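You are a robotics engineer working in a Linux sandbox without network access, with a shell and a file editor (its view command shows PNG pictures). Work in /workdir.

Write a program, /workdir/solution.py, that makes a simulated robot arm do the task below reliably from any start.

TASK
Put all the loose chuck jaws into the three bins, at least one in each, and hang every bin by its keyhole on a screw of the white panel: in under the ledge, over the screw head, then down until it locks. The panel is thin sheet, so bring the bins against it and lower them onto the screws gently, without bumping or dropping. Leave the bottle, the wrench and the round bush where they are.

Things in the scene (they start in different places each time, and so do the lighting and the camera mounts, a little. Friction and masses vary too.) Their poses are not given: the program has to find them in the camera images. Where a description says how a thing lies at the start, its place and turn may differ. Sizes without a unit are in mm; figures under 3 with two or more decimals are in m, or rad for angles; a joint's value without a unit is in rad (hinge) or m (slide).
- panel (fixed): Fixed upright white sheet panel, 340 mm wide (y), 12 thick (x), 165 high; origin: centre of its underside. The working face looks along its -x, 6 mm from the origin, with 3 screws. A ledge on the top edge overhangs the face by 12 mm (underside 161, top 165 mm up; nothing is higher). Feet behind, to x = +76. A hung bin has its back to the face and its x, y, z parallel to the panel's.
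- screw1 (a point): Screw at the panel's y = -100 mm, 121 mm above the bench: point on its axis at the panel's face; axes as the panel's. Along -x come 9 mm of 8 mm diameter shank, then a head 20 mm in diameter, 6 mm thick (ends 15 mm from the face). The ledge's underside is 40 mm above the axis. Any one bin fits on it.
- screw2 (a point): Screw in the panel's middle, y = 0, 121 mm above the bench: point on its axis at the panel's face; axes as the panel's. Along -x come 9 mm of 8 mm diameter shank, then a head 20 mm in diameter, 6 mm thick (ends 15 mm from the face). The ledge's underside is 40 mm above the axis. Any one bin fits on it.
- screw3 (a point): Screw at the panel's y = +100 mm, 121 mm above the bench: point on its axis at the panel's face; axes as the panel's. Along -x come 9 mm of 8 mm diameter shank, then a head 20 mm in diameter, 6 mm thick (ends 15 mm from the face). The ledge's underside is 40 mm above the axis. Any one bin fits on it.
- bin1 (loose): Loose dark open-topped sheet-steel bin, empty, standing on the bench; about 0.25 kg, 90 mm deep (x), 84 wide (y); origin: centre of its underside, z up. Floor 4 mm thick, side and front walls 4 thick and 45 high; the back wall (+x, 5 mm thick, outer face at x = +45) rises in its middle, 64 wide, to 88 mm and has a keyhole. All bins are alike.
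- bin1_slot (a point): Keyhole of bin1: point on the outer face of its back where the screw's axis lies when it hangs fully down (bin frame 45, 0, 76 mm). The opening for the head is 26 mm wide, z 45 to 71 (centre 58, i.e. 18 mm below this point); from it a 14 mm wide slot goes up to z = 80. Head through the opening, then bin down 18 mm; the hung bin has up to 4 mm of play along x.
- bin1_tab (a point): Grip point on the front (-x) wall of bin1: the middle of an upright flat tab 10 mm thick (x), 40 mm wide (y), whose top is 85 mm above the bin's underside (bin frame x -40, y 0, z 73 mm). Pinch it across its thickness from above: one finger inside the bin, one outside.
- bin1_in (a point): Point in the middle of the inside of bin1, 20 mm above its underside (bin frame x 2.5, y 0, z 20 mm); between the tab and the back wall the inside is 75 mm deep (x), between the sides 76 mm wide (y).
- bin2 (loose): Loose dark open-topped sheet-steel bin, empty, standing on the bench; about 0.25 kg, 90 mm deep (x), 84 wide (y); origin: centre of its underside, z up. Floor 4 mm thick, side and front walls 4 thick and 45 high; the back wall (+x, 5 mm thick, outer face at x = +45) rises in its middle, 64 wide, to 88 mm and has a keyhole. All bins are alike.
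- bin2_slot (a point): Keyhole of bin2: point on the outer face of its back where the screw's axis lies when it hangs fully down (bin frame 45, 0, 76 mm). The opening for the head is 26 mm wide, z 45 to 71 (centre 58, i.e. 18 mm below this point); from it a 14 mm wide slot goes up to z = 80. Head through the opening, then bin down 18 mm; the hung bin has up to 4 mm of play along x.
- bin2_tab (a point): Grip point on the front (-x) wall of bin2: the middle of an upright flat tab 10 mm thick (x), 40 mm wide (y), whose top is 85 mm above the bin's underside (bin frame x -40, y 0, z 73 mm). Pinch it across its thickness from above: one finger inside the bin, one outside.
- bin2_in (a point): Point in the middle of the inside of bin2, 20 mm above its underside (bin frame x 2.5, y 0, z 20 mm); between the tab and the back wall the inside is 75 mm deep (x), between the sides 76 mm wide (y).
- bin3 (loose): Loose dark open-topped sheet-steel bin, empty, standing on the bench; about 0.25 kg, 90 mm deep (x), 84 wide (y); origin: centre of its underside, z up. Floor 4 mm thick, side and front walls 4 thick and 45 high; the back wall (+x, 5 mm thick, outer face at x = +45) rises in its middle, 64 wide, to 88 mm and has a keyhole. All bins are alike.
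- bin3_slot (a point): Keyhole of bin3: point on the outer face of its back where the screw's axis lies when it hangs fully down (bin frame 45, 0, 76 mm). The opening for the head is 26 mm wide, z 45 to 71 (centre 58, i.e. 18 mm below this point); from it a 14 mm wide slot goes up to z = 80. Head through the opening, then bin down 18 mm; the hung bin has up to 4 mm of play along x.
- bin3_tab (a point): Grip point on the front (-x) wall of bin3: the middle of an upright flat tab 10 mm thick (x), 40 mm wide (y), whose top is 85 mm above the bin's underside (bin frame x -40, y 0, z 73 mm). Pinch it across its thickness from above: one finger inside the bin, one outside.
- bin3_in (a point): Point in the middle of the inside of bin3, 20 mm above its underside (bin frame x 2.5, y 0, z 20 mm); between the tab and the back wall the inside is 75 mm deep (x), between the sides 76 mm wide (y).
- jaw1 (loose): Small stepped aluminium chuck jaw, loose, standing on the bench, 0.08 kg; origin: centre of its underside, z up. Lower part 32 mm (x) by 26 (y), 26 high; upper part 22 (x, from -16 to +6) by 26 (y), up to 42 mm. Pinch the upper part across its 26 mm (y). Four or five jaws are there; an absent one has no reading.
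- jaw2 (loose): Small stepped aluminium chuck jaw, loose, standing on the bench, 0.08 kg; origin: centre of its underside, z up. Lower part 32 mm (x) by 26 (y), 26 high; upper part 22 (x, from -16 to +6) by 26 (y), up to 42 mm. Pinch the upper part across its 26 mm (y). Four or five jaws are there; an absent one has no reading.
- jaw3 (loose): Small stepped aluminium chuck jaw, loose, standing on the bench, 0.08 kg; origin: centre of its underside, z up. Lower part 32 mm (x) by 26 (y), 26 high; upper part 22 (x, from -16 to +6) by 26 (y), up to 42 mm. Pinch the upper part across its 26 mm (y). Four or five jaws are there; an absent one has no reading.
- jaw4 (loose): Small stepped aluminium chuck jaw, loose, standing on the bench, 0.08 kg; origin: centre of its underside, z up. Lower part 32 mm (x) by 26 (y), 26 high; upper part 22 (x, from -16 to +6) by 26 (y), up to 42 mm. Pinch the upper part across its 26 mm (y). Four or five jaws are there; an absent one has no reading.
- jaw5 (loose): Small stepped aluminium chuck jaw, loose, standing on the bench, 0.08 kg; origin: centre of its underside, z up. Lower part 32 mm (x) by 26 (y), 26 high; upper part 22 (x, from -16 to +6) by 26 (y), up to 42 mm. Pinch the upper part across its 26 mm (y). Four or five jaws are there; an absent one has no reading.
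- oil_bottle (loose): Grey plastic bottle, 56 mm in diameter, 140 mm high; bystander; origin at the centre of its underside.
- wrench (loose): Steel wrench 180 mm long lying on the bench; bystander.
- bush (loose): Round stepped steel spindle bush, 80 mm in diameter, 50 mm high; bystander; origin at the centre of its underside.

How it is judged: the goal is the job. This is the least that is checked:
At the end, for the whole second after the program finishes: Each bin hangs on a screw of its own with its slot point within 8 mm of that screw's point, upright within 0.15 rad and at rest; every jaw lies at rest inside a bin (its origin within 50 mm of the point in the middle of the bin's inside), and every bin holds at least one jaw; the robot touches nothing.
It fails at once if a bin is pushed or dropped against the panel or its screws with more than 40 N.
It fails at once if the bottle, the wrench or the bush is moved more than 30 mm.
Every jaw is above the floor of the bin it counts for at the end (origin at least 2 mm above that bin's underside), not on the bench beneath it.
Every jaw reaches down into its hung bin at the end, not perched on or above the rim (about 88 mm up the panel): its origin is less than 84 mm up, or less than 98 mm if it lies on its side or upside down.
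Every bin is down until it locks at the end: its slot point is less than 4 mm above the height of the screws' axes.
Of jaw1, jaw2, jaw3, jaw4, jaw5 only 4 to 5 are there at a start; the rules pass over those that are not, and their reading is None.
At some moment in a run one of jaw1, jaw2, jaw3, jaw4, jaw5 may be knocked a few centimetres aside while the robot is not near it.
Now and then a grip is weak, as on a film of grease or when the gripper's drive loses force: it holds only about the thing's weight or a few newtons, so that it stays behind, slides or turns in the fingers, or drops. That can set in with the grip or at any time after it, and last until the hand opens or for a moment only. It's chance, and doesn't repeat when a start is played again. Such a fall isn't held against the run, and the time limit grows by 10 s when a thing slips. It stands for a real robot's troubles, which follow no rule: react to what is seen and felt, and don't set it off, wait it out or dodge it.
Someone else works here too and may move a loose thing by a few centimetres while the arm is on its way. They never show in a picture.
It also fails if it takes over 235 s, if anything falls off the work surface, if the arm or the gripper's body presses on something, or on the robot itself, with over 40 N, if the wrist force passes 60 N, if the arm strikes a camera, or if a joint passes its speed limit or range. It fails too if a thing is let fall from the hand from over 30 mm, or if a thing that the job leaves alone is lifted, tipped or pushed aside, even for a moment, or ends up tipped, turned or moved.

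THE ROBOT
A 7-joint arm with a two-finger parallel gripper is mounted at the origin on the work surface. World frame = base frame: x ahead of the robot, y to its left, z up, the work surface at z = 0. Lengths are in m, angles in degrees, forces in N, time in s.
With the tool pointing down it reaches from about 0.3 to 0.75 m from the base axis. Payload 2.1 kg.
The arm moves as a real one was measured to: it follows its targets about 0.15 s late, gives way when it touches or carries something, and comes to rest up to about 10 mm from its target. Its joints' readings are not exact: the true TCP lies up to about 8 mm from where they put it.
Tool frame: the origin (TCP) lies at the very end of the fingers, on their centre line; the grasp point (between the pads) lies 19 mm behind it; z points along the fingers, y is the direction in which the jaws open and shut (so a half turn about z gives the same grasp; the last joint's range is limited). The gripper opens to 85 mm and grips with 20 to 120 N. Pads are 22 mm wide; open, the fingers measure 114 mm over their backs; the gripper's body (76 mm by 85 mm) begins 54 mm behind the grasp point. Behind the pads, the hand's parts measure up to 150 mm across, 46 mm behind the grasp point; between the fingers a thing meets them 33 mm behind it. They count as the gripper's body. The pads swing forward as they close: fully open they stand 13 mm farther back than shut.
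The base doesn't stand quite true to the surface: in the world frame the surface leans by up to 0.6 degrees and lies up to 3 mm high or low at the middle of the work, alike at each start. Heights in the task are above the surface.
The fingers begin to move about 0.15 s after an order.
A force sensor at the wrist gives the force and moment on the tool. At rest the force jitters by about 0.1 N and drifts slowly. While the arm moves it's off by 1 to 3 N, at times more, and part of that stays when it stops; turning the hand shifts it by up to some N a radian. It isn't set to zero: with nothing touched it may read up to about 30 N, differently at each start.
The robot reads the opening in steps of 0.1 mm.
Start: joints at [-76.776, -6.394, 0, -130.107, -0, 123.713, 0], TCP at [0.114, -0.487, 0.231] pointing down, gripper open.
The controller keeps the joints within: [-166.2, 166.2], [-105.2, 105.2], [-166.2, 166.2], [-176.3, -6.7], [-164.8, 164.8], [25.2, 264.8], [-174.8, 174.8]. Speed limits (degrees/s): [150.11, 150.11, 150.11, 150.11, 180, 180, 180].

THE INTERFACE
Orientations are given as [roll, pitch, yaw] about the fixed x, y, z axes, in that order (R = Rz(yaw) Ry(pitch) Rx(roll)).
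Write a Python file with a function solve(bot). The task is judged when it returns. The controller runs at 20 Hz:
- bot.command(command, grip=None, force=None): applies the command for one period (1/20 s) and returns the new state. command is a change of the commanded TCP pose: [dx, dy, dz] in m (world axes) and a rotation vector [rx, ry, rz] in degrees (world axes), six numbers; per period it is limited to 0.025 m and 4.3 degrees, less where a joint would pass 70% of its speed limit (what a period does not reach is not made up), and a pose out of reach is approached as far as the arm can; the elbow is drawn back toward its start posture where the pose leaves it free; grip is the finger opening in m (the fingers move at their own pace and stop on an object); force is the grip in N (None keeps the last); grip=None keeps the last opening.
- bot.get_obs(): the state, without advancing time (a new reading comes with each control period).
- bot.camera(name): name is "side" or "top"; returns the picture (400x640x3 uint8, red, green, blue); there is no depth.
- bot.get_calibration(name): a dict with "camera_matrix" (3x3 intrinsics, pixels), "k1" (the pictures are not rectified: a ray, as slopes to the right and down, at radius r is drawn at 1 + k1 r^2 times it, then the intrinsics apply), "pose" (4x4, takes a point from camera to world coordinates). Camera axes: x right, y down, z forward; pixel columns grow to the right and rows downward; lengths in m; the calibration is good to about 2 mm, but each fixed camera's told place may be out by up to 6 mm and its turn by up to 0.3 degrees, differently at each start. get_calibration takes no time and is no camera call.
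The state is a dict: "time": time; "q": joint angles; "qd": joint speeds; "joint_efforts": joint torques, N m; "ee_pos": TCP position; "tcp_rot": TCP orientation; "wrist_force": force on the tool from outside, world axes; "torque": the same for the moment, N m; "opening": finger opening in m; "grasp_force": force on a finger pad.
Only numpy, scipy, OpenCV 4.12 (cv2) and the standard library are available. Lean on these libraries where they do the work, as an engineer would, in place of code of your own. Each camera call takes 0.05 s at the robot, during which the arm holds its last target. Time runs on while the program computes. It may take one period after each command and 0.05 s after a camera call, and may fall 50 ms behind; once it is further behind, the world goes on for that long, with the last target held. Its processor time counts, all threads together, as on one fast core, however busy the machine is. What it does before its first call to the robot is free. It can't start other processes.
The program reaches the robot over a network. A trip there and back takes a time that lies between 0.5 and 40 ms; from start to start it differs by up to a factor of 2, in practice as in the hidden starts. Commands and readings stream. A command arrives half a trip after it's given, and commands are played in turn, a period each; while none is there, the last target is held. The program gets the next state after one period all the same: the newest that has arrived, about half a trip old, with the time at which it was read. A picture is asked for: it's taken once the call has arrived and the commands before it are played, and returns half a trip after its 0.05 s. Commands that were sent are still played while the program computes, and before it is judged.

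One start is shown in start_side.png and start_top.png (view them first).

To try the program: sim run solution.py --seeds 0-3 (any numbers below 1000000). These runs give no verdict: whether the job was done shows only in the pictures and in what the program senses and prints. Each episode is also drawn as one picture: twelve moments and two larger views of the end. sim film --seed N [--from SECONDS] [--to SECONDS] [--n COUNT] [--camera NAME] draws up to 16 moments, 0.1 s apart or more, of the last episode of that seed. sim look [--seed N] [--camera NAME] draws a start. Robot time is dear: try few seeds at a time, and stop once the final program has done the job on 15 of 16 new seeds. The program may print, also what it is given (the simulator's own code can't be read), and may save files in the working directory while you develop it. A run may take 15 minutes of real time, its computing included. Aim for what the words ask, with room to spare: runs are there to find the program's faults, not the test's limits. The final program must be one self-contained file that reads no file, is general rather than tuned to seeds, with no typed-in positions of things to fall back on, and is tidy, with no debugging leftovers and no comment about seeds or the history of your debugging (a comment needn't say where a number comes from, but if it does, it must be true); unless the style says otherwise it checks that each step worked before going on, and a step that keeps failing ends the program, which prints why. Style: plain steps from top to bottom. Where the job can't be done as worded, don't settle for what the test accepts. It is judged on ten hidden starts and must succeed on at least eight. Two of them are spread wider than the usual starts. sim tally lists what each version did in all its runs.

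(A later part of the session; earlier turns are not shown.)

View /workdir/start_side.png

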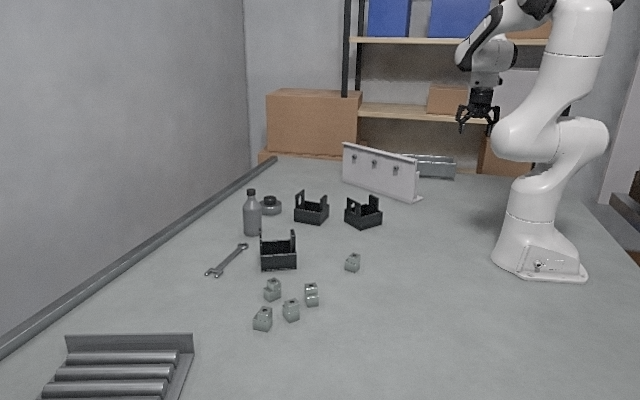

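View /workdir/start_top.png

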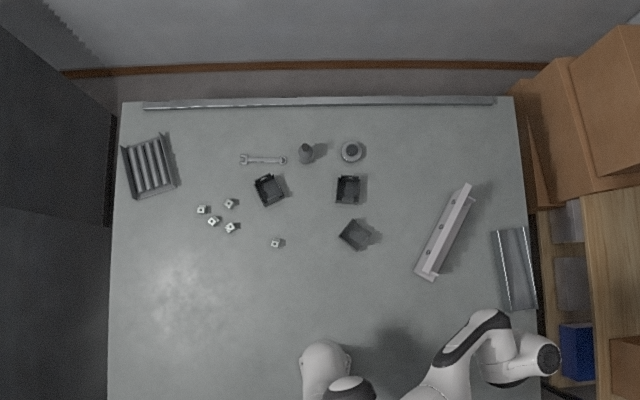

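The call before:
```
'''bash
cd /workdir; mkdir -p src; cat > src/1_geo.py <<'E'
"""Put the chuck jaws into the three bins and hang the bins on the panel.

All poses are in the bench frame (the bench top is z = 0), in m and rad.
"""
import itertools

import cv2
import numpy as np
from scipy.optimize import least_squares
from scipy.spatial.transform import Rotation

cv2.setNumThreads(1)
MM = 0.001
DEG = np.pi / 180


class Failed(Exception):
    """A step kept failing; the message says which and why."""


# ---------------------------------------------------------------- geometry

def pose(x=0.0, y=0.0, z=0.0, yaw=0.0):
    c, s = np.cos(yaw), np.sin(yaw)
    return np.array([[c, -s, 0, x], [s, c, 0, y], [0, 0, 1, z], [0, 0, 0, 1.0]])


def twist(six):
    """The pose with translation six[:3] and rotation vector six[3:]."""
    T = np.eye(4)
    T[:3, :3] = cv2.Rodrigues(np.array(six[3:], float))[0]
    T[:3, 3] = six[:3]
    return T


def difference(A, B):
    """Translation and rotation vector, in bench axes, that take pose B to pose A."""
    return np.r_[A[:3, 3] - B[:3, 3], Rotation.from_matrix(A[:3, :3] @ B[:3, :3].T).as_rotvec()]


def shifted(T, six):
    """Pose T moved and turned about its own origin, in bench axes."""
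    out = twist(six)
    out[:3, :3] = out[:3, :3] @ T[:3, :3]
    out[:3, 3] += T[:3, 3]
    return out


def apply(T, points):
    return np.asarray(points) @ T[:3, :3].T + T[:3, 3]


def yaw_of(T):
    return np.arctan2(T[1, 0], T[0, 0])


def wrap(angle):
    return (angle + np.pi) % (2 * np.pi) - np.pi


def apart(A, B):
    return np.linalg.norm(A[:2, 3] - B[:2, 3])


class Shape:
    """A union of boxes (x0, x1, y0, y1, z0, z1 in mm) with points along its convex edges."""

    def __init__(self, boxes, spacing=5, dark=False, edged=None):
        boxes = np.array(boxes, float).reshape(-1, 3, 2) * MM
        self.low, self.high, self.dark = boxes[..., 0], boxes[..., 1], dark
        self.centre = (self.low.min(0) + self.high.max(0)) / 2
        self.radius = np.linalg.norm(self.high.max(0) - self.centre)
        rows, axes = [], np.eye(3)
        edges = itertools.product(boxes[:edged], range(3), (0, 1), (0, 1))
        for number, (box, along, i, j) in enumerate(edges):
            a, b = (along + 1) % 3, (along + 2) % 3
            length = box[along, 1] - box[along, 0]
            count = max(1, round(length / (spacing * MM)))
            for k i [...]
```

```text
0 [1.05 0.32 2.5  1.07 0.05] panel [ 0.41 -0.35] -125 bottle [0.8  0.04] [7.2, np.float64(6.4), np.float64(3.6)]
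   [0.66 0.21] [(1902, 0.88), (1463, 0.5), (1690, 0.7), (1479, 0.49)]
   [ 0.52 -0.05] [(1437, 0.76), (1073, 0.54), (1297, 0.61), (1057, 0.51)]
   [0.55 0.1 ] [(1750, 0.73), (1468, 0.54), (1683, 0.68), (1544, 0.57)]
   hole [0.31 0.37] [0.15 1.12 0.02] [2.53 2.22] [29.33 22.37 20.75 22.08]
   hole [0.33 0.38] [0.52 1.75 0.41] [ 1.46 -2.02] [36.81 32.31 29.81 33.09]
   hole [0.43 0.2 ] [0.67 1.49 0.42] [ 0.8  -1.08] [45.82 37.06 36.48 35.12]
   hole [ 0.43 -0.37] [0.14 0.96 0.01] [ 0.65 -0.45] [16.39 16.06 15.31 15.94]
   hole [ 0.45 -0.66] [0.23 1.   0.19] [-2.84  1.83] [28.04 26.25 25.06 26.89]
   hole [0.47 0.42] [0.64 1.66 0.39] [ 1.97 -1.22] [36.81 32.62 34.22 31.72]
   hole [ 0.5 -0.5] [0.13 1.07 0.01] [-0.48  0.74] [15.3  14.74 14.3  14.03]
   hole [ 0.51 -0.42] [0.12 0.94 0.  ] [-0.74 -1.76] [16.9  16.05 16.66 16.72]
   hole [0.54 0.07] [0.34 0.98 0.13] [-0.23  0.07] [21.44 18.09 18.6  19.1 ]
   hole [ 0.54 -0.49] [0.13 1.12 0.01] [ 2.4  -2.82] [19.41 19.23 17.08 17.54]
   hole [ 0.55 -0.09] [0.17 1.17 0.19] [1.43 1.04] [27.27 24.5  23.04 23.12]
   hole [ 0.56 -0.08] [0.16 0.9  0.19] [-2.71 -1.93] [28.56 23.39 25.07 27.05]
   hole [0.58 0.34] [0.16 1.02 0.01] [-2.83  2.37] [20.49 14.89 13.53 16.11]
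   hole [0.61 0.35] [0.53 1.34 0.35] [ 1.83 -0.41] [32.54 27.47 27.68 26.71]
   hole [0.66 0.57] [0.13 0.97 0.02] [2.64 2.32] [29.61 28.41 26.45 26.14]
   hole [0.67 0.57] [0.16 1.   0.02] [0.83 2.62] [29.45 24.84 26.31 25.85]
   hole [0.68 0.17] [0.15 0.91 0.12] [ 2.14 -2.96] [27.41 25.75 26.19 26.78]
   hole [0.68 0.19] [0.13 1.12 0.06] [-2.55  2.2 ] [21.53 18.88 19.07 18.52]
   hole [0.69 0.58] [0.14 1.04 0.02] [-0.45  2.7 ] [28.14 24.04 25.   22.7 ]
   hole [0.71 0.58] [0.17 1.   0.02] [2.01 2.74] [25.11 23.33 21.96 23.23]
   hole [0.73 0.3 ] [0.15 0.93 0.04] [2.96 2.88] [22.77 19.51 20.77 20.73]
   hole [0.74 0.59] [0.14 1.02 0.02] [0.52 2.92] [26.   24.37 24.71 24.  ]
   hole [0.74 0.29] [0.13 0.96 0.01] [-0.63  2.33] [22.14 21.31 19.71 18.68]
1 [0.6  0.35 1.73 1.14 0.05] panel [ 0.44 -0.31] -105 bottle [0.78 0.04] [7.2, 7.2, 7.2]
   [0.52 0.2 ] [(1720, 0.52), (1498, 0.55), (1653, 0.43), (1546, 0.53)]
   [ 0.65 -0.04] [(1258, 0.75), (988, 0.44), (1158, 0.72), (1000, 0.45)]
   [0.48 0.06] [(1435, 0.67), (1196, 0.48), (1262, 0.51), (1185, 0.47)]
   hole [0.38 0.33] [0.41 1.3  0.27] [-1.7  -2.02] [36.11 26.37 32.85 33.76]
   hole [0.39 0.22] [0.13 1.28 0.18] [-2.4 -0.8] [41.54 28.15 28.43 27.66]
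   hole [0.4  0.22] [0.48 1.39 0.29] [-0.77 -1.42] [44.92 35.31 37.45 36.38]
   hole [0.48 0.25] [0.15 0.97 0.03] [-3.   -2.93] [24.82 22.75 22.39 24.47]
   hole [0.52 0.3 ] [0.42 1.18 0.17] [-0.41 -1.23] [37.51 34.37 34.75 34.92]
   hole [0.55 0.4 ] [0.52 1.14 0.31] [-0.29 -1.79] [32.81 30.2  28.09 31.  ]
   hole [0.56 0.18] [0.22 0.99 0.11] [ 2.9  -1.39] [19.61 14.74 15.38 14.53]
   hole [ 0.59 -0.36] [0.12 1.13 0.15] [0.86 2.36] [27.43 24.34 22.12 22.74]
   hole [0.62 0.25] [0.5  1.23 0.26] [-0.02 -1.02] [35.95 29.31 33.44 33.19]
   hole [ 0.62 -0.05] [0.31 0.92 0.27] [1.34 1.34] [33.39 32.72 27.46 30.15]
   hole [0.7  0.59] [0.15 1.   0.03] [1.32 2.84] [30.45 25.89 27.2  26.79]
   hole [0.7  0.24] [0.19 1.06 0.08] [-1.39 -1.59] [24.02 20.54 18.75 19.53]
   hole [0.71 0.18] [0.13 1.01 0.24] [ 0.71 -0.28] [24.04 21.77 22.36 19.14]
   hole [0.71 0.6 ] [0.19 1.07 0.03] [2.35 2.95] [29.34 25.96 25.57 27.93]
   hole [0.72 0.16] [0.13 1.02 0.24] [-1.1   2.63] [23.57 17.12 18.1  15.75]
   hole [0.72 0.24] [0.16 1.   0.01] [-0.27 -0.59] [23.84 20.01 21.15 22.39]
   hole [0.74 0.11] [0.16 0.96 0.09] [2.29 2.77] [22.09 21.01 16.87 19.39]
2 [0.57 0.37 1.78 0.91 0.05] panel [0.8  0.57] -74 bottle [0.75 0.  ] [7.2, 7.2, np.float64(5.7)]
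   [ 0.52 -0.02] [(1205, 0.9), (855, 0.43), (1074, 0.72), (905, 0.48)]
   [0.64 0.19] [(1947, 0.9), (1609, 0.42), (1796, 0.71), (1611, 0.46)]
   [0.45 0.1 ] [(1598, 0.79), (1486, 0.6), (1557, 0.76), (1437, 0.55)]
   hole [ 0.29 -0.36] [0.14 1.01 0.1 ] [ 0.47 -2.19] [30.73 24.55 24.87 27.46]
   hole [0.4  0.24] [0.14 1.17 0.2 ] [-2.93  1.27] [30.54 22.57 24.42 26.37]
   hole [0.4  0.25] [0.65 1.61 0.28] [ 0.72 -0.72] [38.65 28.94 31.12 30.96]
   hole [0.41 0.08] [0.15 0.92 0.21] [2.5  2.16] [27.83 18.26 16.86 18.74]
   hole [0.42 0.32] [0.19 1.13 0.14] [0.26 2.29] [25.04 24.74 23.   17.83]
   hole [0.44 0.32] [0.55 1.66 0.28] [ 0.65 -0.95] [40.44 32.3  33.05 33.56]
   hole [0.47 0.36] [0.13 1.14 0.03] [-2.49 -2.81] [30.04 23.42 22.56 24.27]
   hole [0.48 0.08] [0.13 1.   0.07] [0.19 0.41] [19.83 17.91 19.4  19.2 ]
   hole [0.49 0.36] [0.53 1.77 0.3 ] [ 1.35 -1.17] [43.08 33.99 33.77 33.33]
   hole [0.5  0.34] [0.16 1.05 0.25] [2.69 2.9 ] [29.78 26.97 22.98 20.6 ]
   hole [ 0.51 -0.05] [0.16 1.03 0.24] [ 1.48 -0.62] [24.08 20.24 22.74 21.77]
   hole [ 0.54 -0.42] [0.14 1.08 0.  ] [ 0.37 -2.91] [16.73 15.29 15.07 14.66]
   hole [0.56 0.42] [0.17 1.08 0.16] [-1.44  1.79] [30.53 22.55 25.51 26.44]
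   hole [0.58 0.42] [0.46 1.8  0.45] [ 1.17 -0.92] [50.17 39.93 44.12 43.62]
   hole [0.63 0.58] [0.12 0.95 0.08] [-1.91 -2.69] [28.72 21.27 21.55 23.64]
   hole [0.66 0.57] [0.15 0.96 0.02] [-1.79  0.36] [40.12 38.65 32.64 33.76]
   hole [0.72 0.59] [0.13 1.03 0.02] [0.1  0.81] [38.44 31.73 30.8  35.68]
   hole [0.73 0.12] [0.17 0.91 0.12] [ 2.9  -0.99] [29.32 24.6  23.16 23.16]
   hole [0.76 0.28] [0.13 1.05 0.03] [2.42 1.83] [20.79 16.83 16.15 16.71]
   hole [0.77 0.26] [0.15 0.99 0.  ] [ 2.91 -2.15] [19.47 18.03 16.63 16.33]
   hole [0.79 0.25] [0.16 1.01 0.01] [ 1.48 -0.16] [21.1  19.44 18.36 17.79]
   hole [0.79 0.27] [0.18 1.12 0.  ] [0.69 1.25] [23.58 21.95 20.61 21.55]
   hole [0.8  0.26] [0.12 1.04 0.01] [-0.75 -0.3 ] [18.85 15.51 16.57 16.56]
3 [0.57 0.37 1.77 0.91 0.04] panel [ 0.44 -0.33] -88 bottle [0.78 0.  ] [7.2, 7.2, 7.2]
   [ 0.44 -0.12] [(1319, 0.9), (1071, 0.57), (1195, 0.79), (1075, 0.57)]
   [ 0.62 -0.08] [(1253, 0.83), (985, 0.56), (1211, 0.72), (1000, 0.6)]
   [0.65 0.16] [(1900, 0.79), (1649, 0.46), (1781, 0.6), (1668, 0.5)]
   hole [ 0.29 -0.38] [0.22 1.05 0.01] [0.93 2.34] [21.77 16.07 11.17 14.29]
   hole [0.46 0.36] [0.55 1.42 0.32] [0.14 0.52] [38.52 34.95 32.72 32.39]
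   hole [0.5  0.18] [0.65 1.38 0.22] [ 0.34 -0.15] [39.34 34.95 29.82 35.03]
   hole [0.53 0.3 ] [0.56 1.56 0.32] [0.03 0.23] [40.52 32.15 35.09 37.22]
   hole [ 0.6  -0.37] [0.17 0.99 0.  ] [-0.12 -2.83] [19.62 18.71 16.35 18.85]
   hole [0.6 0.3] [0.55 1.65 0.26] [-0.23  0.47] [43.48 41.87 38.08 34.93]
   hole [0.6  0.39] [0.42 1.62 0.39] [-0.41  0.71] [42.72 35.08 38.28 37.77]
   hole [0.66 0.59] [0.12 1.45 0.1 ] [1.64 2.22] [50.23 42.41 43.11 40.93]
   hole [0.66 0.19] [0.12 1.12 0.15] [-0.42 -2.12] [23.7  22.94 23.13 21.45]
   hole [ 0.73 -0.07] [0.16 0.96 0.13] [ 1.58 -2.25] [24.42 23.23 24.31 21.93]
   hole [0.75 0.08] [0.17 0.91 0.11] [0.4  2.87] [28.89 26.41 25.01 26.57]
   hole [0.75 0.16] [0.14 1.03 0.01] [-1.99 -0.93] [19.01 16.81 18.37 17.45]
   hole [0.75 0.18] [0.14 1.02 0.01] [ 2.32 -2.72] [18.   16.16 17.25 16.72]
   hole [0.75 0.21] [0.2  1.02 0.01] [-1.69 -0.67] [22.89 19.02 18.28 18.98]
   hole [0.76 0.1 ] [0.14 1.1  0.08] [1.24 2.48] [27.71 22.8  22.8  25.12]
   hole [0.77 0.23] [0.13 1.11 0.  ] [-2.82  0.32] [27.35 23.76 22.28 23.78]
   hole [0.78 0.2 ] [0.15 1.11 0.01] [ 2.85 -2.73] [25.51 22.3  21.15 20.31]
4 [0.55 0.32 1.71 1.23 0.03] panel [ 0.47 -0.28] -108 bottle [0.75 0.05] [7.2, np.float32(7.2), np.float64(4.0)]
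   [0.63 0.03] [(1214, 0.81), (934, 0.47), (1069, 0.63), (950, 0.42)]
   [ 0.56 -0.08] [(1238, 0.85), (956, 0.48), (1123, 0.7), (937, 0.5)]
   [0.56 0.14] [(1681, 0.9), (1546, 0.51), (1593, 0.76), (1542, 0.52)]
   hole [0.43 0.23] [0.22 0.97 0.06] [-2.29  1.66] [20.05 16.88 14.89 18.02]
   hole [0.43 0.26] [0.17 1.06 0.11] [-0.14  1.23] [25.8  25.25 24.61 24.02]
   hole [0.44 0.24] [0.12 1.3  0.32] [-2.67  2.16] [31.26 21.43 24.09 25.27]
   hole [0.45 0.25] [0.54 1.54 0.32] [ 0.97 -0.24] [33.11 28.17 31.47 31.48]
   hole [0.48 0.28] [0.13 1.03 0.06] [-0.76 -1.61] [21.57 17.59 17.27 16.44]
   hole [0.49 0.26] [0.13 0.93 0.05] [-1.33  1.94] [23.24 22.06 21.85 17.91]
   hole [0.5  0.28] [0.59 1.37 0.29] [1.   0.12] [34.89 28.74 26.41 28.06]
   hole [ 0.52 -0.09] [0.14 1.09 0.19] [ 0.35 -2.54] [22.53 18.56 17.29 17.36]
   hole [0.52 0.16] [0.18 1.06 0.07] [ 0.22 -2.14] [20.5  19.12 18.59 20.12]
   hole [0.55 0.37] [0.49 1.44 0.35] [0.89 0.28] [37.36 36.13 37.1  34.42]
   hole [0.56 0.31] [0.12 1.02 0.04] [-0.55  1.69] [24.93 18.48 21.54 19.34]
   hole [0.57 0.35] [0.14 0.94 0.06] [2.48 0.61] [25.96 22.28 20.07 21.37]
   hole [0.58 0.31] [0.53 1.55 0.31] [1.07 0.3 ] [34.55 30.32 30.92 30.1 ]
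   hole [0.58 0.11] [0.14 0.93 0.05] [ 2.27 -0.91] [22.02 21.29 21.49 20.93]
   hole [0.61 0.07] [0.19 1.08 0.12] [-1.29  1.6 ] [22.11 18.91 20.74 21.98]
   hole [0.67 0.05] [0.19 0.96 0.12] [-0.41 -2.83] [24.19 19.13 21.45 21.86]
   hole [ 0.71 -0.13] [0.13 0.92 0.01] [-1.47 -2.64] [25.74 23.78 22.67 20.93]
   hole [0.71 0.16] [0.12 1.03 0.08] [ 1.83 -2.93] [21.12 19.11 15.67 17.78]
   hole [0.71 0.26] [0.14 0.97 0.12] [1.82 2.51] [18.21 16.33 15.55 15.87]
   hole [0.72 0.28] [0.26 0.91 0.03] [3. 3.] [23.85 19.46 19.37 20.57]
   hole [ 0.74 -0.1 ] [0.16 0.92 0.16] [ 2.73 -2.86] [33.95 23.18 23.34 26.61]
   hole [0.74 0.29] [0.14 0.96 0.01] [ 2.65 -2.48] [22.45 18.17 15.67 16.51]
5 [0.43 0.22 1.25 0.75 0.03] panel [ 0.52 -0.19] -75 bottle [ 0.75 -0.02] [7.2, 7.2, np.float64(1.5)]
   [0.56 0.14] [(1447, 0.77), (1222, 0.59), (1400, 0.72), (1220, 0.63)]
   [ 0.54 -0.07] [(1403, 0.7), (1211, 0.56), (1287, 0.53), (1168, 0.52)]
   [0.64 0.03] [(1041, 0.74), (823, 0.53), (1036, 0.66), (805, 0.53)]
   hole [ 0.37 -0.27] [0.23 0.95 0.06] [2.94 2.17] [23.55 16.8  19.08 23.45]
   hole [ 0.43 -0.21] [0.2  0.91 0.  ] [-2.7   1.05] [15.91 14.15 14.61 15.49]
   hole [0.44 0.2 ] [0.69 1.48 0.3 ] [ 0.76 -1.21] [38.59 26.98 30.23 27.04]
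   hole [0.49 0.33] [0.54 1.64 0.33] [ 1.35 -1.38] [38.48 33.5  34.21 32.03]
   hole [ 0.52 -0.19] [0.26 0.95 0.32] [-2.79 -1.25] [26.38 22.29 20.93 24.86]
   hole [0.54 0.18] [0.12 0.92 0.03] [ 1.41 -2.01] [24.42 23.11 23.38 20.99]
   hole [0.54 0.39] [0.21 1.29 0.25] [-2.82  1.52] [33.72 26.88 28.69 29.1 ]
   hole [0.55 0.4 ] [0.47 1.47 0.3 ] [ 1.38 -1.17] [36.14 27.81 33.8  30.18]
   hole [0.59 0.16] [0.14 0.91 0.08] [-2.88  2.61] [25.93 21.07 20.88 20.62]
   hole [0.6  0.05] [0.29 0.9  0.16] [-2.37 -2.72] [25.33 24.13 21.4  23.01]
   hole [0.6  0.12] [0.14 1.01 0.13] [-1.88  2.43] [30.68 27.47 29.98 28.52]
   hole [0.62 0.28] [0.59 1.34 0.24] [ 0.73 -0.98] [34.64 32.45 30.85 30.08]
   hole [ 0.63 -0.15] [0.22 0.9  0.09] [3.   1.81] [37.82 27.67 37.05 37.81]
   hole [0.66 0.57] [0.15 1.04 0.02] [2.71 0.89] [31.78 28.37 27.16 28.59]
   hole [0.66 0.6 ] [0.2  1.1  0.09] [ 1.02 -2.43] [40.66 33.8  36.01 35.88]
   hole [ 0.74 -0.07] [0.14 1.14 0.16] [ 0.4  -2.37] [25.91 23.33 20.21 22.44]
   hole [0.75 0.19] [0.14 0.92 0.19] [-0.52 -2.67] [20.19 18.11 17.27 15.65]
   hole [ 0.75 -0.07] [0.16 1.05 0.08] [ 3.   -2.43] [24.51 20.82 24.34 23.92]
   hole [ 0.76 -0.1 ] [0.2  1.12 0.23] [ 0.32 -2.28] [32.01 25.37 23.75 28.01]
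   hole [0.78 0.12] [0.17 0.96 0.01] [ 1.86 -0.27] [23.2  20.06 21.06 20.52]
6 [0.39 0.21 1.14 0.64 0.03] panel [ 0.51 -0.23] -91 bottle [0.76 0.04] [7.2, 7.2, 7.2]
   [ 0.64 -0.1 ] [(1381, 0.83), (1110, 0.49), (1301, 0.74), (1215, 0.61)]
   [0.56 0.11] [(1720, 0.84), (1538, 0.45), (1612, 0.67), (1579, 0.47)]
   [0.69 0.15] [(1801, 0.88), (1605, 0.5), (1648, 0.8), (1609, 0.52)]
   hole [0.39 0.33] [0.53 1.21 0.44] [-0.51  1.16] [30.7  24.12 27.9  27.59]
   hole [ 0.41 -0.23] [0.17 0.96 0.01] [2.55 0.52] [15.18 14.05 14.4  14.29]
   hole [0.5  0.26] [0.6  1.26 0.37] [-0.62  0.89] [33.61 23.99 28.66 27.98]
   hole [0.51 0.36] [0.54 1.28 0.47] [-1.04  1.16] [34.84 29.33 29.81 26.89]
   hole [ 0.62 -0.23] [0.21 1.05 0.17] [-2.92  0.74] [27.38 25.97 25.85 26.42]
   hole [0.63 0.27] [0.56 1.22 0.37] [-0.6   0.89] [40.1  33.63 35.06 33.42]
   hole [0.64 0.18] [0.14 0.9  0.04] [-3. -3.] [27.96 27.28 25.24 24.27]
   hole [ 0.74 -0.11] [0.12 1.03 0.09] [-2.92  2.67] [27.75 15.42 21.56 17.77]
   hole [0.85 0.31] [0.13 0.95 0.01] [1.03 0.53] [20.26 18.66 18.86 19.07]
   hole [0.85 0.32] [0.21 0.97 0.01] [-0.48 -0.01] [21.51 19.02 17.8  18.77]
7 [0.39 0.21 1.09 0.65 0.03] panel [ 0.58 -0.18] -77 bottle [0.72 0.05] [7.2, np.float64(5.5), np.float64(3.5)]
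   [0.43 0.11] [(1683, 0.77), (1375, 0.43), (1493, 0.66), (1382, 0.44)]
   [ 0.57 -0.09] [(1115, 0.71), (840, 0.33), (998, 0.68), (859, 0.43)]
   [0.58 0.04] [(1373, 0.66), (1309, 0.53), (1311, 0.61), (1249, 0.45)]
   hole [0.41 0.32] [0.66 1.38 0.33] [2.3 0.2] [31.87 25.88 26.87 29.57]
   hole [0.42 0.3 ] [0.17 1.   0.15] [2.13 0.44] [24.06 16.96 19.91 20.76]
   hole [0.44 0.23] [0.66 1.44 0.23] [1.99 0.35] [36.01 34.2  30.85 31.9 ]
   hole [0.47 0.12] [0.15 1.2  0.08] [ 1.62 -0.63] [22.72 22.46 20.92 19.48]
   hole [ 0.48 -0.2 ] [0.43 0.95 0.  ] [-2.36  0.82] [16.32 13.82 15.63 15.42]
   hole [0.49 0.45] [0.69 1.34 0.41] [1.63 0.37] [32.12 29.33 28.73 27.55]
   hole [ 0.53 -0.11] [0.18 0.99 0.12] [-0.33 -2.68] [20.13 17.33 18.75 18.31]
   hole [ 0.53 -0.09] [0.16 0.94 0.09] [-1.03  0.7 ] [20.28 20.21 17.23 16.62]
   hole [0.53 0.33] [0.28 1.01 0.33] [-2.66 -2.13] [29.51 27.56 25.58 25.94]
   hole [0.54 0.02] [0.22 0.94 0.07] [-2.23 -0.93] [24.01 21.09 17.97 21.01]
   hole [0.54 0.03] [0.16 0.92 0.07] [2.94 2.69] [22.17 19.17 19.29 19.73]
   hole [0.54 0.32] [0.5  1.41 0.33] [1.74 0.44] [34.73 30.95 27.82 31.71]
   hole [0.58 0.29] [0.58 1.51 0.37] [2.09 0.26] [36.67 30.66 31.13 32.66]
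   hole [ 0.58 -0.18] [0.28 0.91 0.08] [0.83 2.94] [26.39 26.21 26.35 23.33]
   hole [0.59 0.04] [0.13 1.21 0.16] [0.78 2.65] [20.03 19.87 18.91 19.  ]
   hole [0.62 0.03] [0.16 0.94 0.12] [-2.95  0.98] [27.68 23.95 21.93 23.74]
   hole [ 0.69 -0.16] [0.21 0.92 0.01] [2.88 2.64] [17.5  16.83 16.75 17.16]
   hole [0.7  0.58] [0.13 1.1  0.03] [-1.97 -3.  ] [38.75 32.39 32.36 38.41]
   hole [0.73 0.14] [0.13 1.01 0.01] [2.57 2.16] [20.04 16.31 16.18 18.48]
   hole [0.74 0.15] [0.15 1.1  0.01] [-0.58 -2.34] [22.77 20.11 17.11 18.3 ]
   hole [0.75 0.19] [0.14 1.03 0.07] [2.98 2.73] [22.4  19.66 18.27 21.07]
   hole [0.75 0.13] [0.16 1.17 0.01] [-0.57  0.84] [25.56 19.85 20.09 22.6 ]
   hole [0.75 0.22] [0.15 1.03 0.01] [ 1.42 -0.27] [19.36 18.21 16.66 16.84]
   hole [0.75 0.28] [0.15 1.04 0.03] [2.67 2.9 ] [24.88 19.67 21.54 21.32]
   hole [ 0.76 -0.06] [0.34 0.99 0.28] [ 2.24 -2.31] [28.66 25.88 26.63 26.98]
   hole [0.76 0.26] [0.15 1.05 0.01] [-1.52 -0.31] [23.46 20.96 19.61 20.96]
   hole [0.78 0.28] [0.16 1.06 0.01] [2.71 0.85] [32.56 26.84 30.63 30.84]
   hole [0.78 0.26] [0.13 1.16 0.01] [-2.67  2.95] [28.19 23.69 27.   23.46]
8 [0.37 0.2  1.44 0.54 0.03] panel [ 0.43 -0.37] -116 bottle [0.75 0.06] [7.2, np.float32(6.3), np.float64(6.0)]
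   [0.64 0.13] [(1762, 0.83), (1534, 0.55), (1681, 0.67), (1553, 0.52)]
   [ 0.44 -0.1 ] [(1314, 0.88), (997, 0.54), (1189, 0.7), (974, 0.52)]
   [0.5  0.03] [(1322, 0.79), (1060, 0.55), (1312, 0.71), (1069, 0.6)]
   hole [0.36 0.42] [0.61 1.61 0.4 ] [ 1.27 -1.29] [32.84 29.4  26.6  27.76]
   hole [0.37 0.44] [0.13 1.06 0.06] [ 1.72 -2.52] [20.98 17.65 16.37 18.39]
   hole [ 0.41 -0.1 ] [0.26 1.04 0.07] [-1.64 -0.14] [20.58 19.68 18.33 18.04]
   hole [0.41 0.33] [0.69 1.53 0.33] [ 0.91 -0.64] [31.99 25.9  25.7  27.07]
   hole [ 0.43 -0.38] [0.47 1.02 0.01] [-1.9  -1.54] [18.9  18.53 17.94 17.53]
   hole [0.46 0.02] [0.13 0.94 0.06] [1.86 2.53] [23.04 18.95 21.94 21.25]
   hole [ 0.48 -0.11] [0.15 1.02 0.19] [-1.72 -2.32] [27.53 25.04 22.89 24.02]
   hole [0.48 0.18] [0.14 0.99 0.05] [ 1.56 -2.83] [23.5  21.33 18.1  21.48]
   hole [0.5  0.17] [0.7  1.53 0.13] [ 0.56 -0.08] [36.32 31.05 31.51 28.14]
   hole [ 0.51 -0.  ] [0.17 1.1  0.16] [-1.91  0.19] [22.71 20.67 20.34 22.58]
   hole [0.61 0.16] [0.14 0.99 0.1 ] [2.13 0.36] [22.35 20.71 21.24 20.97]
   hole [0.62 0.32] [0.53 1.43 0.25] [ 0.9  -0.03] [32.55 30.21 30.36 30.31]
   hole [0.67 0.26] [0.63 1.48 0.28] [0.64 0.22] [31.11 25.71 29.3  25.91]
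   hole [0.67 0.6 ] [0.29 0.97 0.06] [-2.15 -3.  ] [43.46 40.28 39.83 38.88]
   hole [0.73 0.15] [0.18 1.01 0.09] [2.49 1.3 ] [28.37 20.47 18.92 21.21]
   hole [0.74 0.13] [0.22 1.15 0.09] [-2.21 -2.15] [29.95 20.75 26.03 25.99]
   hole [0.76 0.21] [0.12 1.01 0.04] [ 2.71 -1.58] [19.69 17.71 17.19 16.41]
   hole [0.77 0.26] [0.13 1.   0.04] [2.94 3.  ] [17.93 13.96 16.47 15.6 ]
   hole [0.77 0.25] [0.12 1.06 0.02] [-1.62 -3.  ] [18.52 16.68 16.09 16.77]
   hole [ 0.78 -0.07] [0.17 1.06 0.31] [-1.   -2.91] [31.63 28.32 26.2  28.57]
9 [0.37 0.2  1.24 0.66 0.02] panel [ 0.56 -0.25] -85 bottle [0.8  0.02] [7.2, 7.2, 7.2]
   [0.5  0.05] [(1507, 0.73), (1438, 0.57), (1461, 0.67), (1452, 0.6)]
   [ 0.53 -0.12] [(1168, 0.8), (908, 0.47), (1091, 0.65), (978, 0.5)]
   [ 0.64 -0.02] [(1510, 0.93), (1192, 0.57), (1404, 0.77), (1108, 0.5)]
   hole [ 0.39 -0.3 ] [0.2  0.99 0.  ] [-0.75  1.08] [22.99 20.49 21.51 20.07]
   hole [0.46 0.26] [0.24 1.01 0.1 ] [-2.58  2.69] [26.39 21.98 18.92 20.07]
   hole [0.46 0.33] [0.6  1.47 0.27] [ 0.73 -0.35] [36.81 31.53 29.89 32.25]
   hole [0.46 0.27] [0.12 1.07 0.15] [-2.25  2.48] [26.76 21.11 20.51 23.05]
   hole [0.47 0.08] [0.12 0.98 0.05] [-1.08 -2.22] [24.75 20.68 22.29 19.55]
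   hole [0.48 0.26] [0.56 1.41 0.33] [ 0.2  -0.46] [40.6  34.24 35.67 32.83]
   hole [ 0.5  -0.14] [0.13 0.95 0.14] [-0.68 -0.11] [23.47 20.17 18.95 18.89]
   hole [0.53 0.15] [0.61 1.29 0.11] [-2.64 -2.93] [35.16 30.43 31.72 30.76]
   hole [0.58 0.4 ] [0.55 1.39 0.24] [1.08 0.07] [34.03 27.48 29.67 29.96]
   hole [0.64 0.32] [0.48 1.2  0.21] [ 0.56 -0.05] [33.98 29.63 28.41 30.  ]
   hole [0.67 0.57] [0.13 1.08 0.03] [2.69 2.56] [31.29 27.2  27.95 28.78]
   hole [0.69 0.58] [0.18 1.02 0.02] [-1.23  2.93] [30.   25.04 26.65 24.72]
   hole [0.73 0.59] [0.15 1.04 0.03] [-0.93 -2.94] [28.22 24.6  22.67 26.  ]
   hole [ 0.73 -0.07] [0.13 0.98 0.16] [ 2.95 -2.4 ] [29.08 21.51 26.17 22.35]
   hole [ 0.73 -0.12] [0.12 1.13 0.21] [0.21 1.05] [31.88 27.61 28.54 25.5 ]
   hole [0.75 0.6 ] [0.21 1.06 0.04] [-1.88 -2.91] [28.1  24.17 23.38 25.7 ]
   hole [0.77 0.14] [0.13 0.92 0.09] [-0.55 -2.41] [21.6  17.42 17.25 17.54]
   hole [0.77 0.22] [0.14 0.98 0.01] [ 2.26 -0.76] [14.65 13.92 13.81 14.14]
   hole [0.78 0.16] [0.22 1.02 0.01] [ 0.54 -2.87] [20.32 18.31 15.8  19.33]
   hole [0.79 0.27] [0.16 1.05 0.01] [-2.88 -2.02] [17.54 15.24 16.17 15.77]
   hole [0.81 0.26] [0.12 0.97 0.01] [2.71 1.85] [18.63 17.07 16.53 15.62]
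10 [0.37 0.2  1.38 0.52 0.02] panel [ 0.48 -0.3 ] -130 bottle [0.76 0.05] [7.2, 7.2, np.float32(4.4)]
   [0.56 0.13] [(1814, 0.79), (1422, 0.5), (1664, 0.63), (1453, 0.45)]
   [ 0.69 -0.04] [(1367, 0.99), (1046, 0.49), (1248, 0.89), (1054, 0.48)]
   [ 0.47 -0.11] [(1407, 0.83), (1221, 0.58), (1344, 0.72), (1233, 0.58)]
   hole [0.29 0.33] [0.12 1.08 0.02] [0.07 2.93] [26.97 18.84 19.89 19.15]
   hole [0.3  0.34] [0.48 1.52 0.33] [ 0.97 -0.9 ] [38.72 31.68 31.9  31.34]
   hole [ 0.44 -0.13] [0.13 1.08 0.1 ] [-0.32 -1.37] [22.51 19.72 19.91 21.35]
   hole [0.49 0.32] [0.51 1.16 0.19] [ 1.08 -0.3 ] [30.14 24.77 27.98 27.57]
   hole [ 0.5 -0.3] [0.2  1.03 0.01] [-2.07 -2.5 ] [25.6  18.71 15.46 16.85]
   hole [ 0.52 -0.1 ] [0.13 0.92 0.19] [-1.16 -0.51] [27.56 24.37 25.13 26.72]
   hole [0.54 0.28] [0.12 0.91 0.02] [-2.83  0.85] [21.54 16.23 16.42 17.08]
   hole [0.55 0.29] [0.48 1.14 0.19] [ 0.73 -0.18] [34.57 28.37 30.39 28.95]
   hole [0.56 0.3 ] [0.12 1.   0.07] [ 0.96 -2.33] [26.05 18.5  22.47 22.65]
   hole [ 0.58 -0.37] [0.22 0.95 0.01] [0.83 0.58] [17.84 16.41 17.7  17.22]
   hole [ 0.58 -0.42] [0.17 0.99 0.01] [-1.76 -2.93] [17.38 13.89 15.45 14.9 ]
   hole [0.63 0.33] [0.48 1.21 0.21] [0.76 0.01] [32.05 24.6  27.95 24.95]
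   hole [0.69 0.58] [0.12 0.97 0.03] [-2.65  2.88] [26.06 22.41 23.58 25.22]
   hole [0.71 0.58] [0.13 0.96 0.02] [-1.62  2.84] [25.92 22.92 22.81 24.56]
   hole [0.75 0.26] [0.15 1.03 0.11] [-0.61  2.3 ] [22.47 16.95 17.31 18.91]
   hole [0.76 0.14] [0.17 1.04 0.08] [2.82 0.71] [20.59 17.99 17.22 17.99]
   hole [0.78 0.26] [0.14 0.93 0.01] [2.8  0.35] [22.86 18.68 19.59 19.31]
   hole [0.78 0.13] [0.18 0.97 0.05] [-1.61 -1.01] [22.94 20.01 21.57 19.21]
   hole [ 0.79 -0.13] [0.13 0.95 0.07] [-2.99  2.92] [25.39 22.49 23.15 25.3 ]
   hole [ 0.79 -0.08] [0.15 1.23 0.13] [ 1.29 -0.73] [27.91 24.84 26.44 26.82]
11 [0.37 0.19 1.09 0.58 0.02] panel [ 0.47 -0.3 ] -104 bottle [0.78 0.06] [7.2, 7.2, np.float64(4.5)]
   [0.49 0.  ] [(1335, 0.83), (1043, 0.66), (1275, 0.62), (1021, 0.57)]
   [0.51 0.15] [(1669, 0.81), (1438, 0.51), (1655, 0.79), (1476, 0.49)]
   [0.64 0.03] [(1520, 0.93), (1210, 0.58), (1461, 0.85), (1193, 0.56)]
   hole [ 0.32 -0.3 ] [0.15 0.97 0.03] [2.96 1.69] [20.86 15.6  12.75 17.18]
   hole [0.39 0.29] [0.18 1.14 0.08] [-1.71  2.86] [23.29 19.05 21.45 21.28]
   hole [0.4 0.3] [0.66 1.24 0.21] [-1.25 -0.88] [29.72 25.19 24.05 25.51]
   hole [ 0.44 -0.66] [0.21 0.93 0.15] [0.05 0.77] [31.31 27.04 26.28 27.54]
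   hole [0.47 0.03] [0.22 1.14 0.06] [ 1.95 -2.76] [22.46 19.73 20.74 21.18]
   hole [0.48 0.36] [0.53 1.44 0.18] [-1.37 -0.56] [28.51 24.44 23.93 22.11]
   hole [0.5  0.27] [0.65 1.31 0.11] [-0.95 -0.22] [29.63 26.45 26.7  25.13]
   hole [0.55 0.38] [0.41 1.21 0.22] [-1.25 -0.8 ] [29.94 27.33 27.09 25.65]
   hole [0.63 0.58] [0.16 1.04 0.09] [-2.79  2.8 ] [35.2  32.37 34.12 27.29]
   hole [0.7  0.12] [0.12 0.96 0.05] [-2.45 -0.62] [22.95 19.21 16.63 17.26]
   hole [0.71 0.21] [0.18 0.98 0.04] [2.99 3.  ] [16.   14.28 14.87 15.17]
   hole [0.72 0.25] [0.19 1.03 0.08] [2.92 2.96] [19.05 17.53 17.87 18.41]
   hole [0.73 0.26] [0.16 0.95 0.  ] [-2.63  0.56] [22.07 20.24 19.34 19.94]
   hole [0.74 0.24] [0.17 1.03 0.01] [-1.82 -1.41] [19.04 17.06 14.99 15.75]
   hole [ 0.75 -0.13] [0.14 0.93 0.16] [ 2.21 -2.94] [29.26 23.11 23.74 28.35]
```

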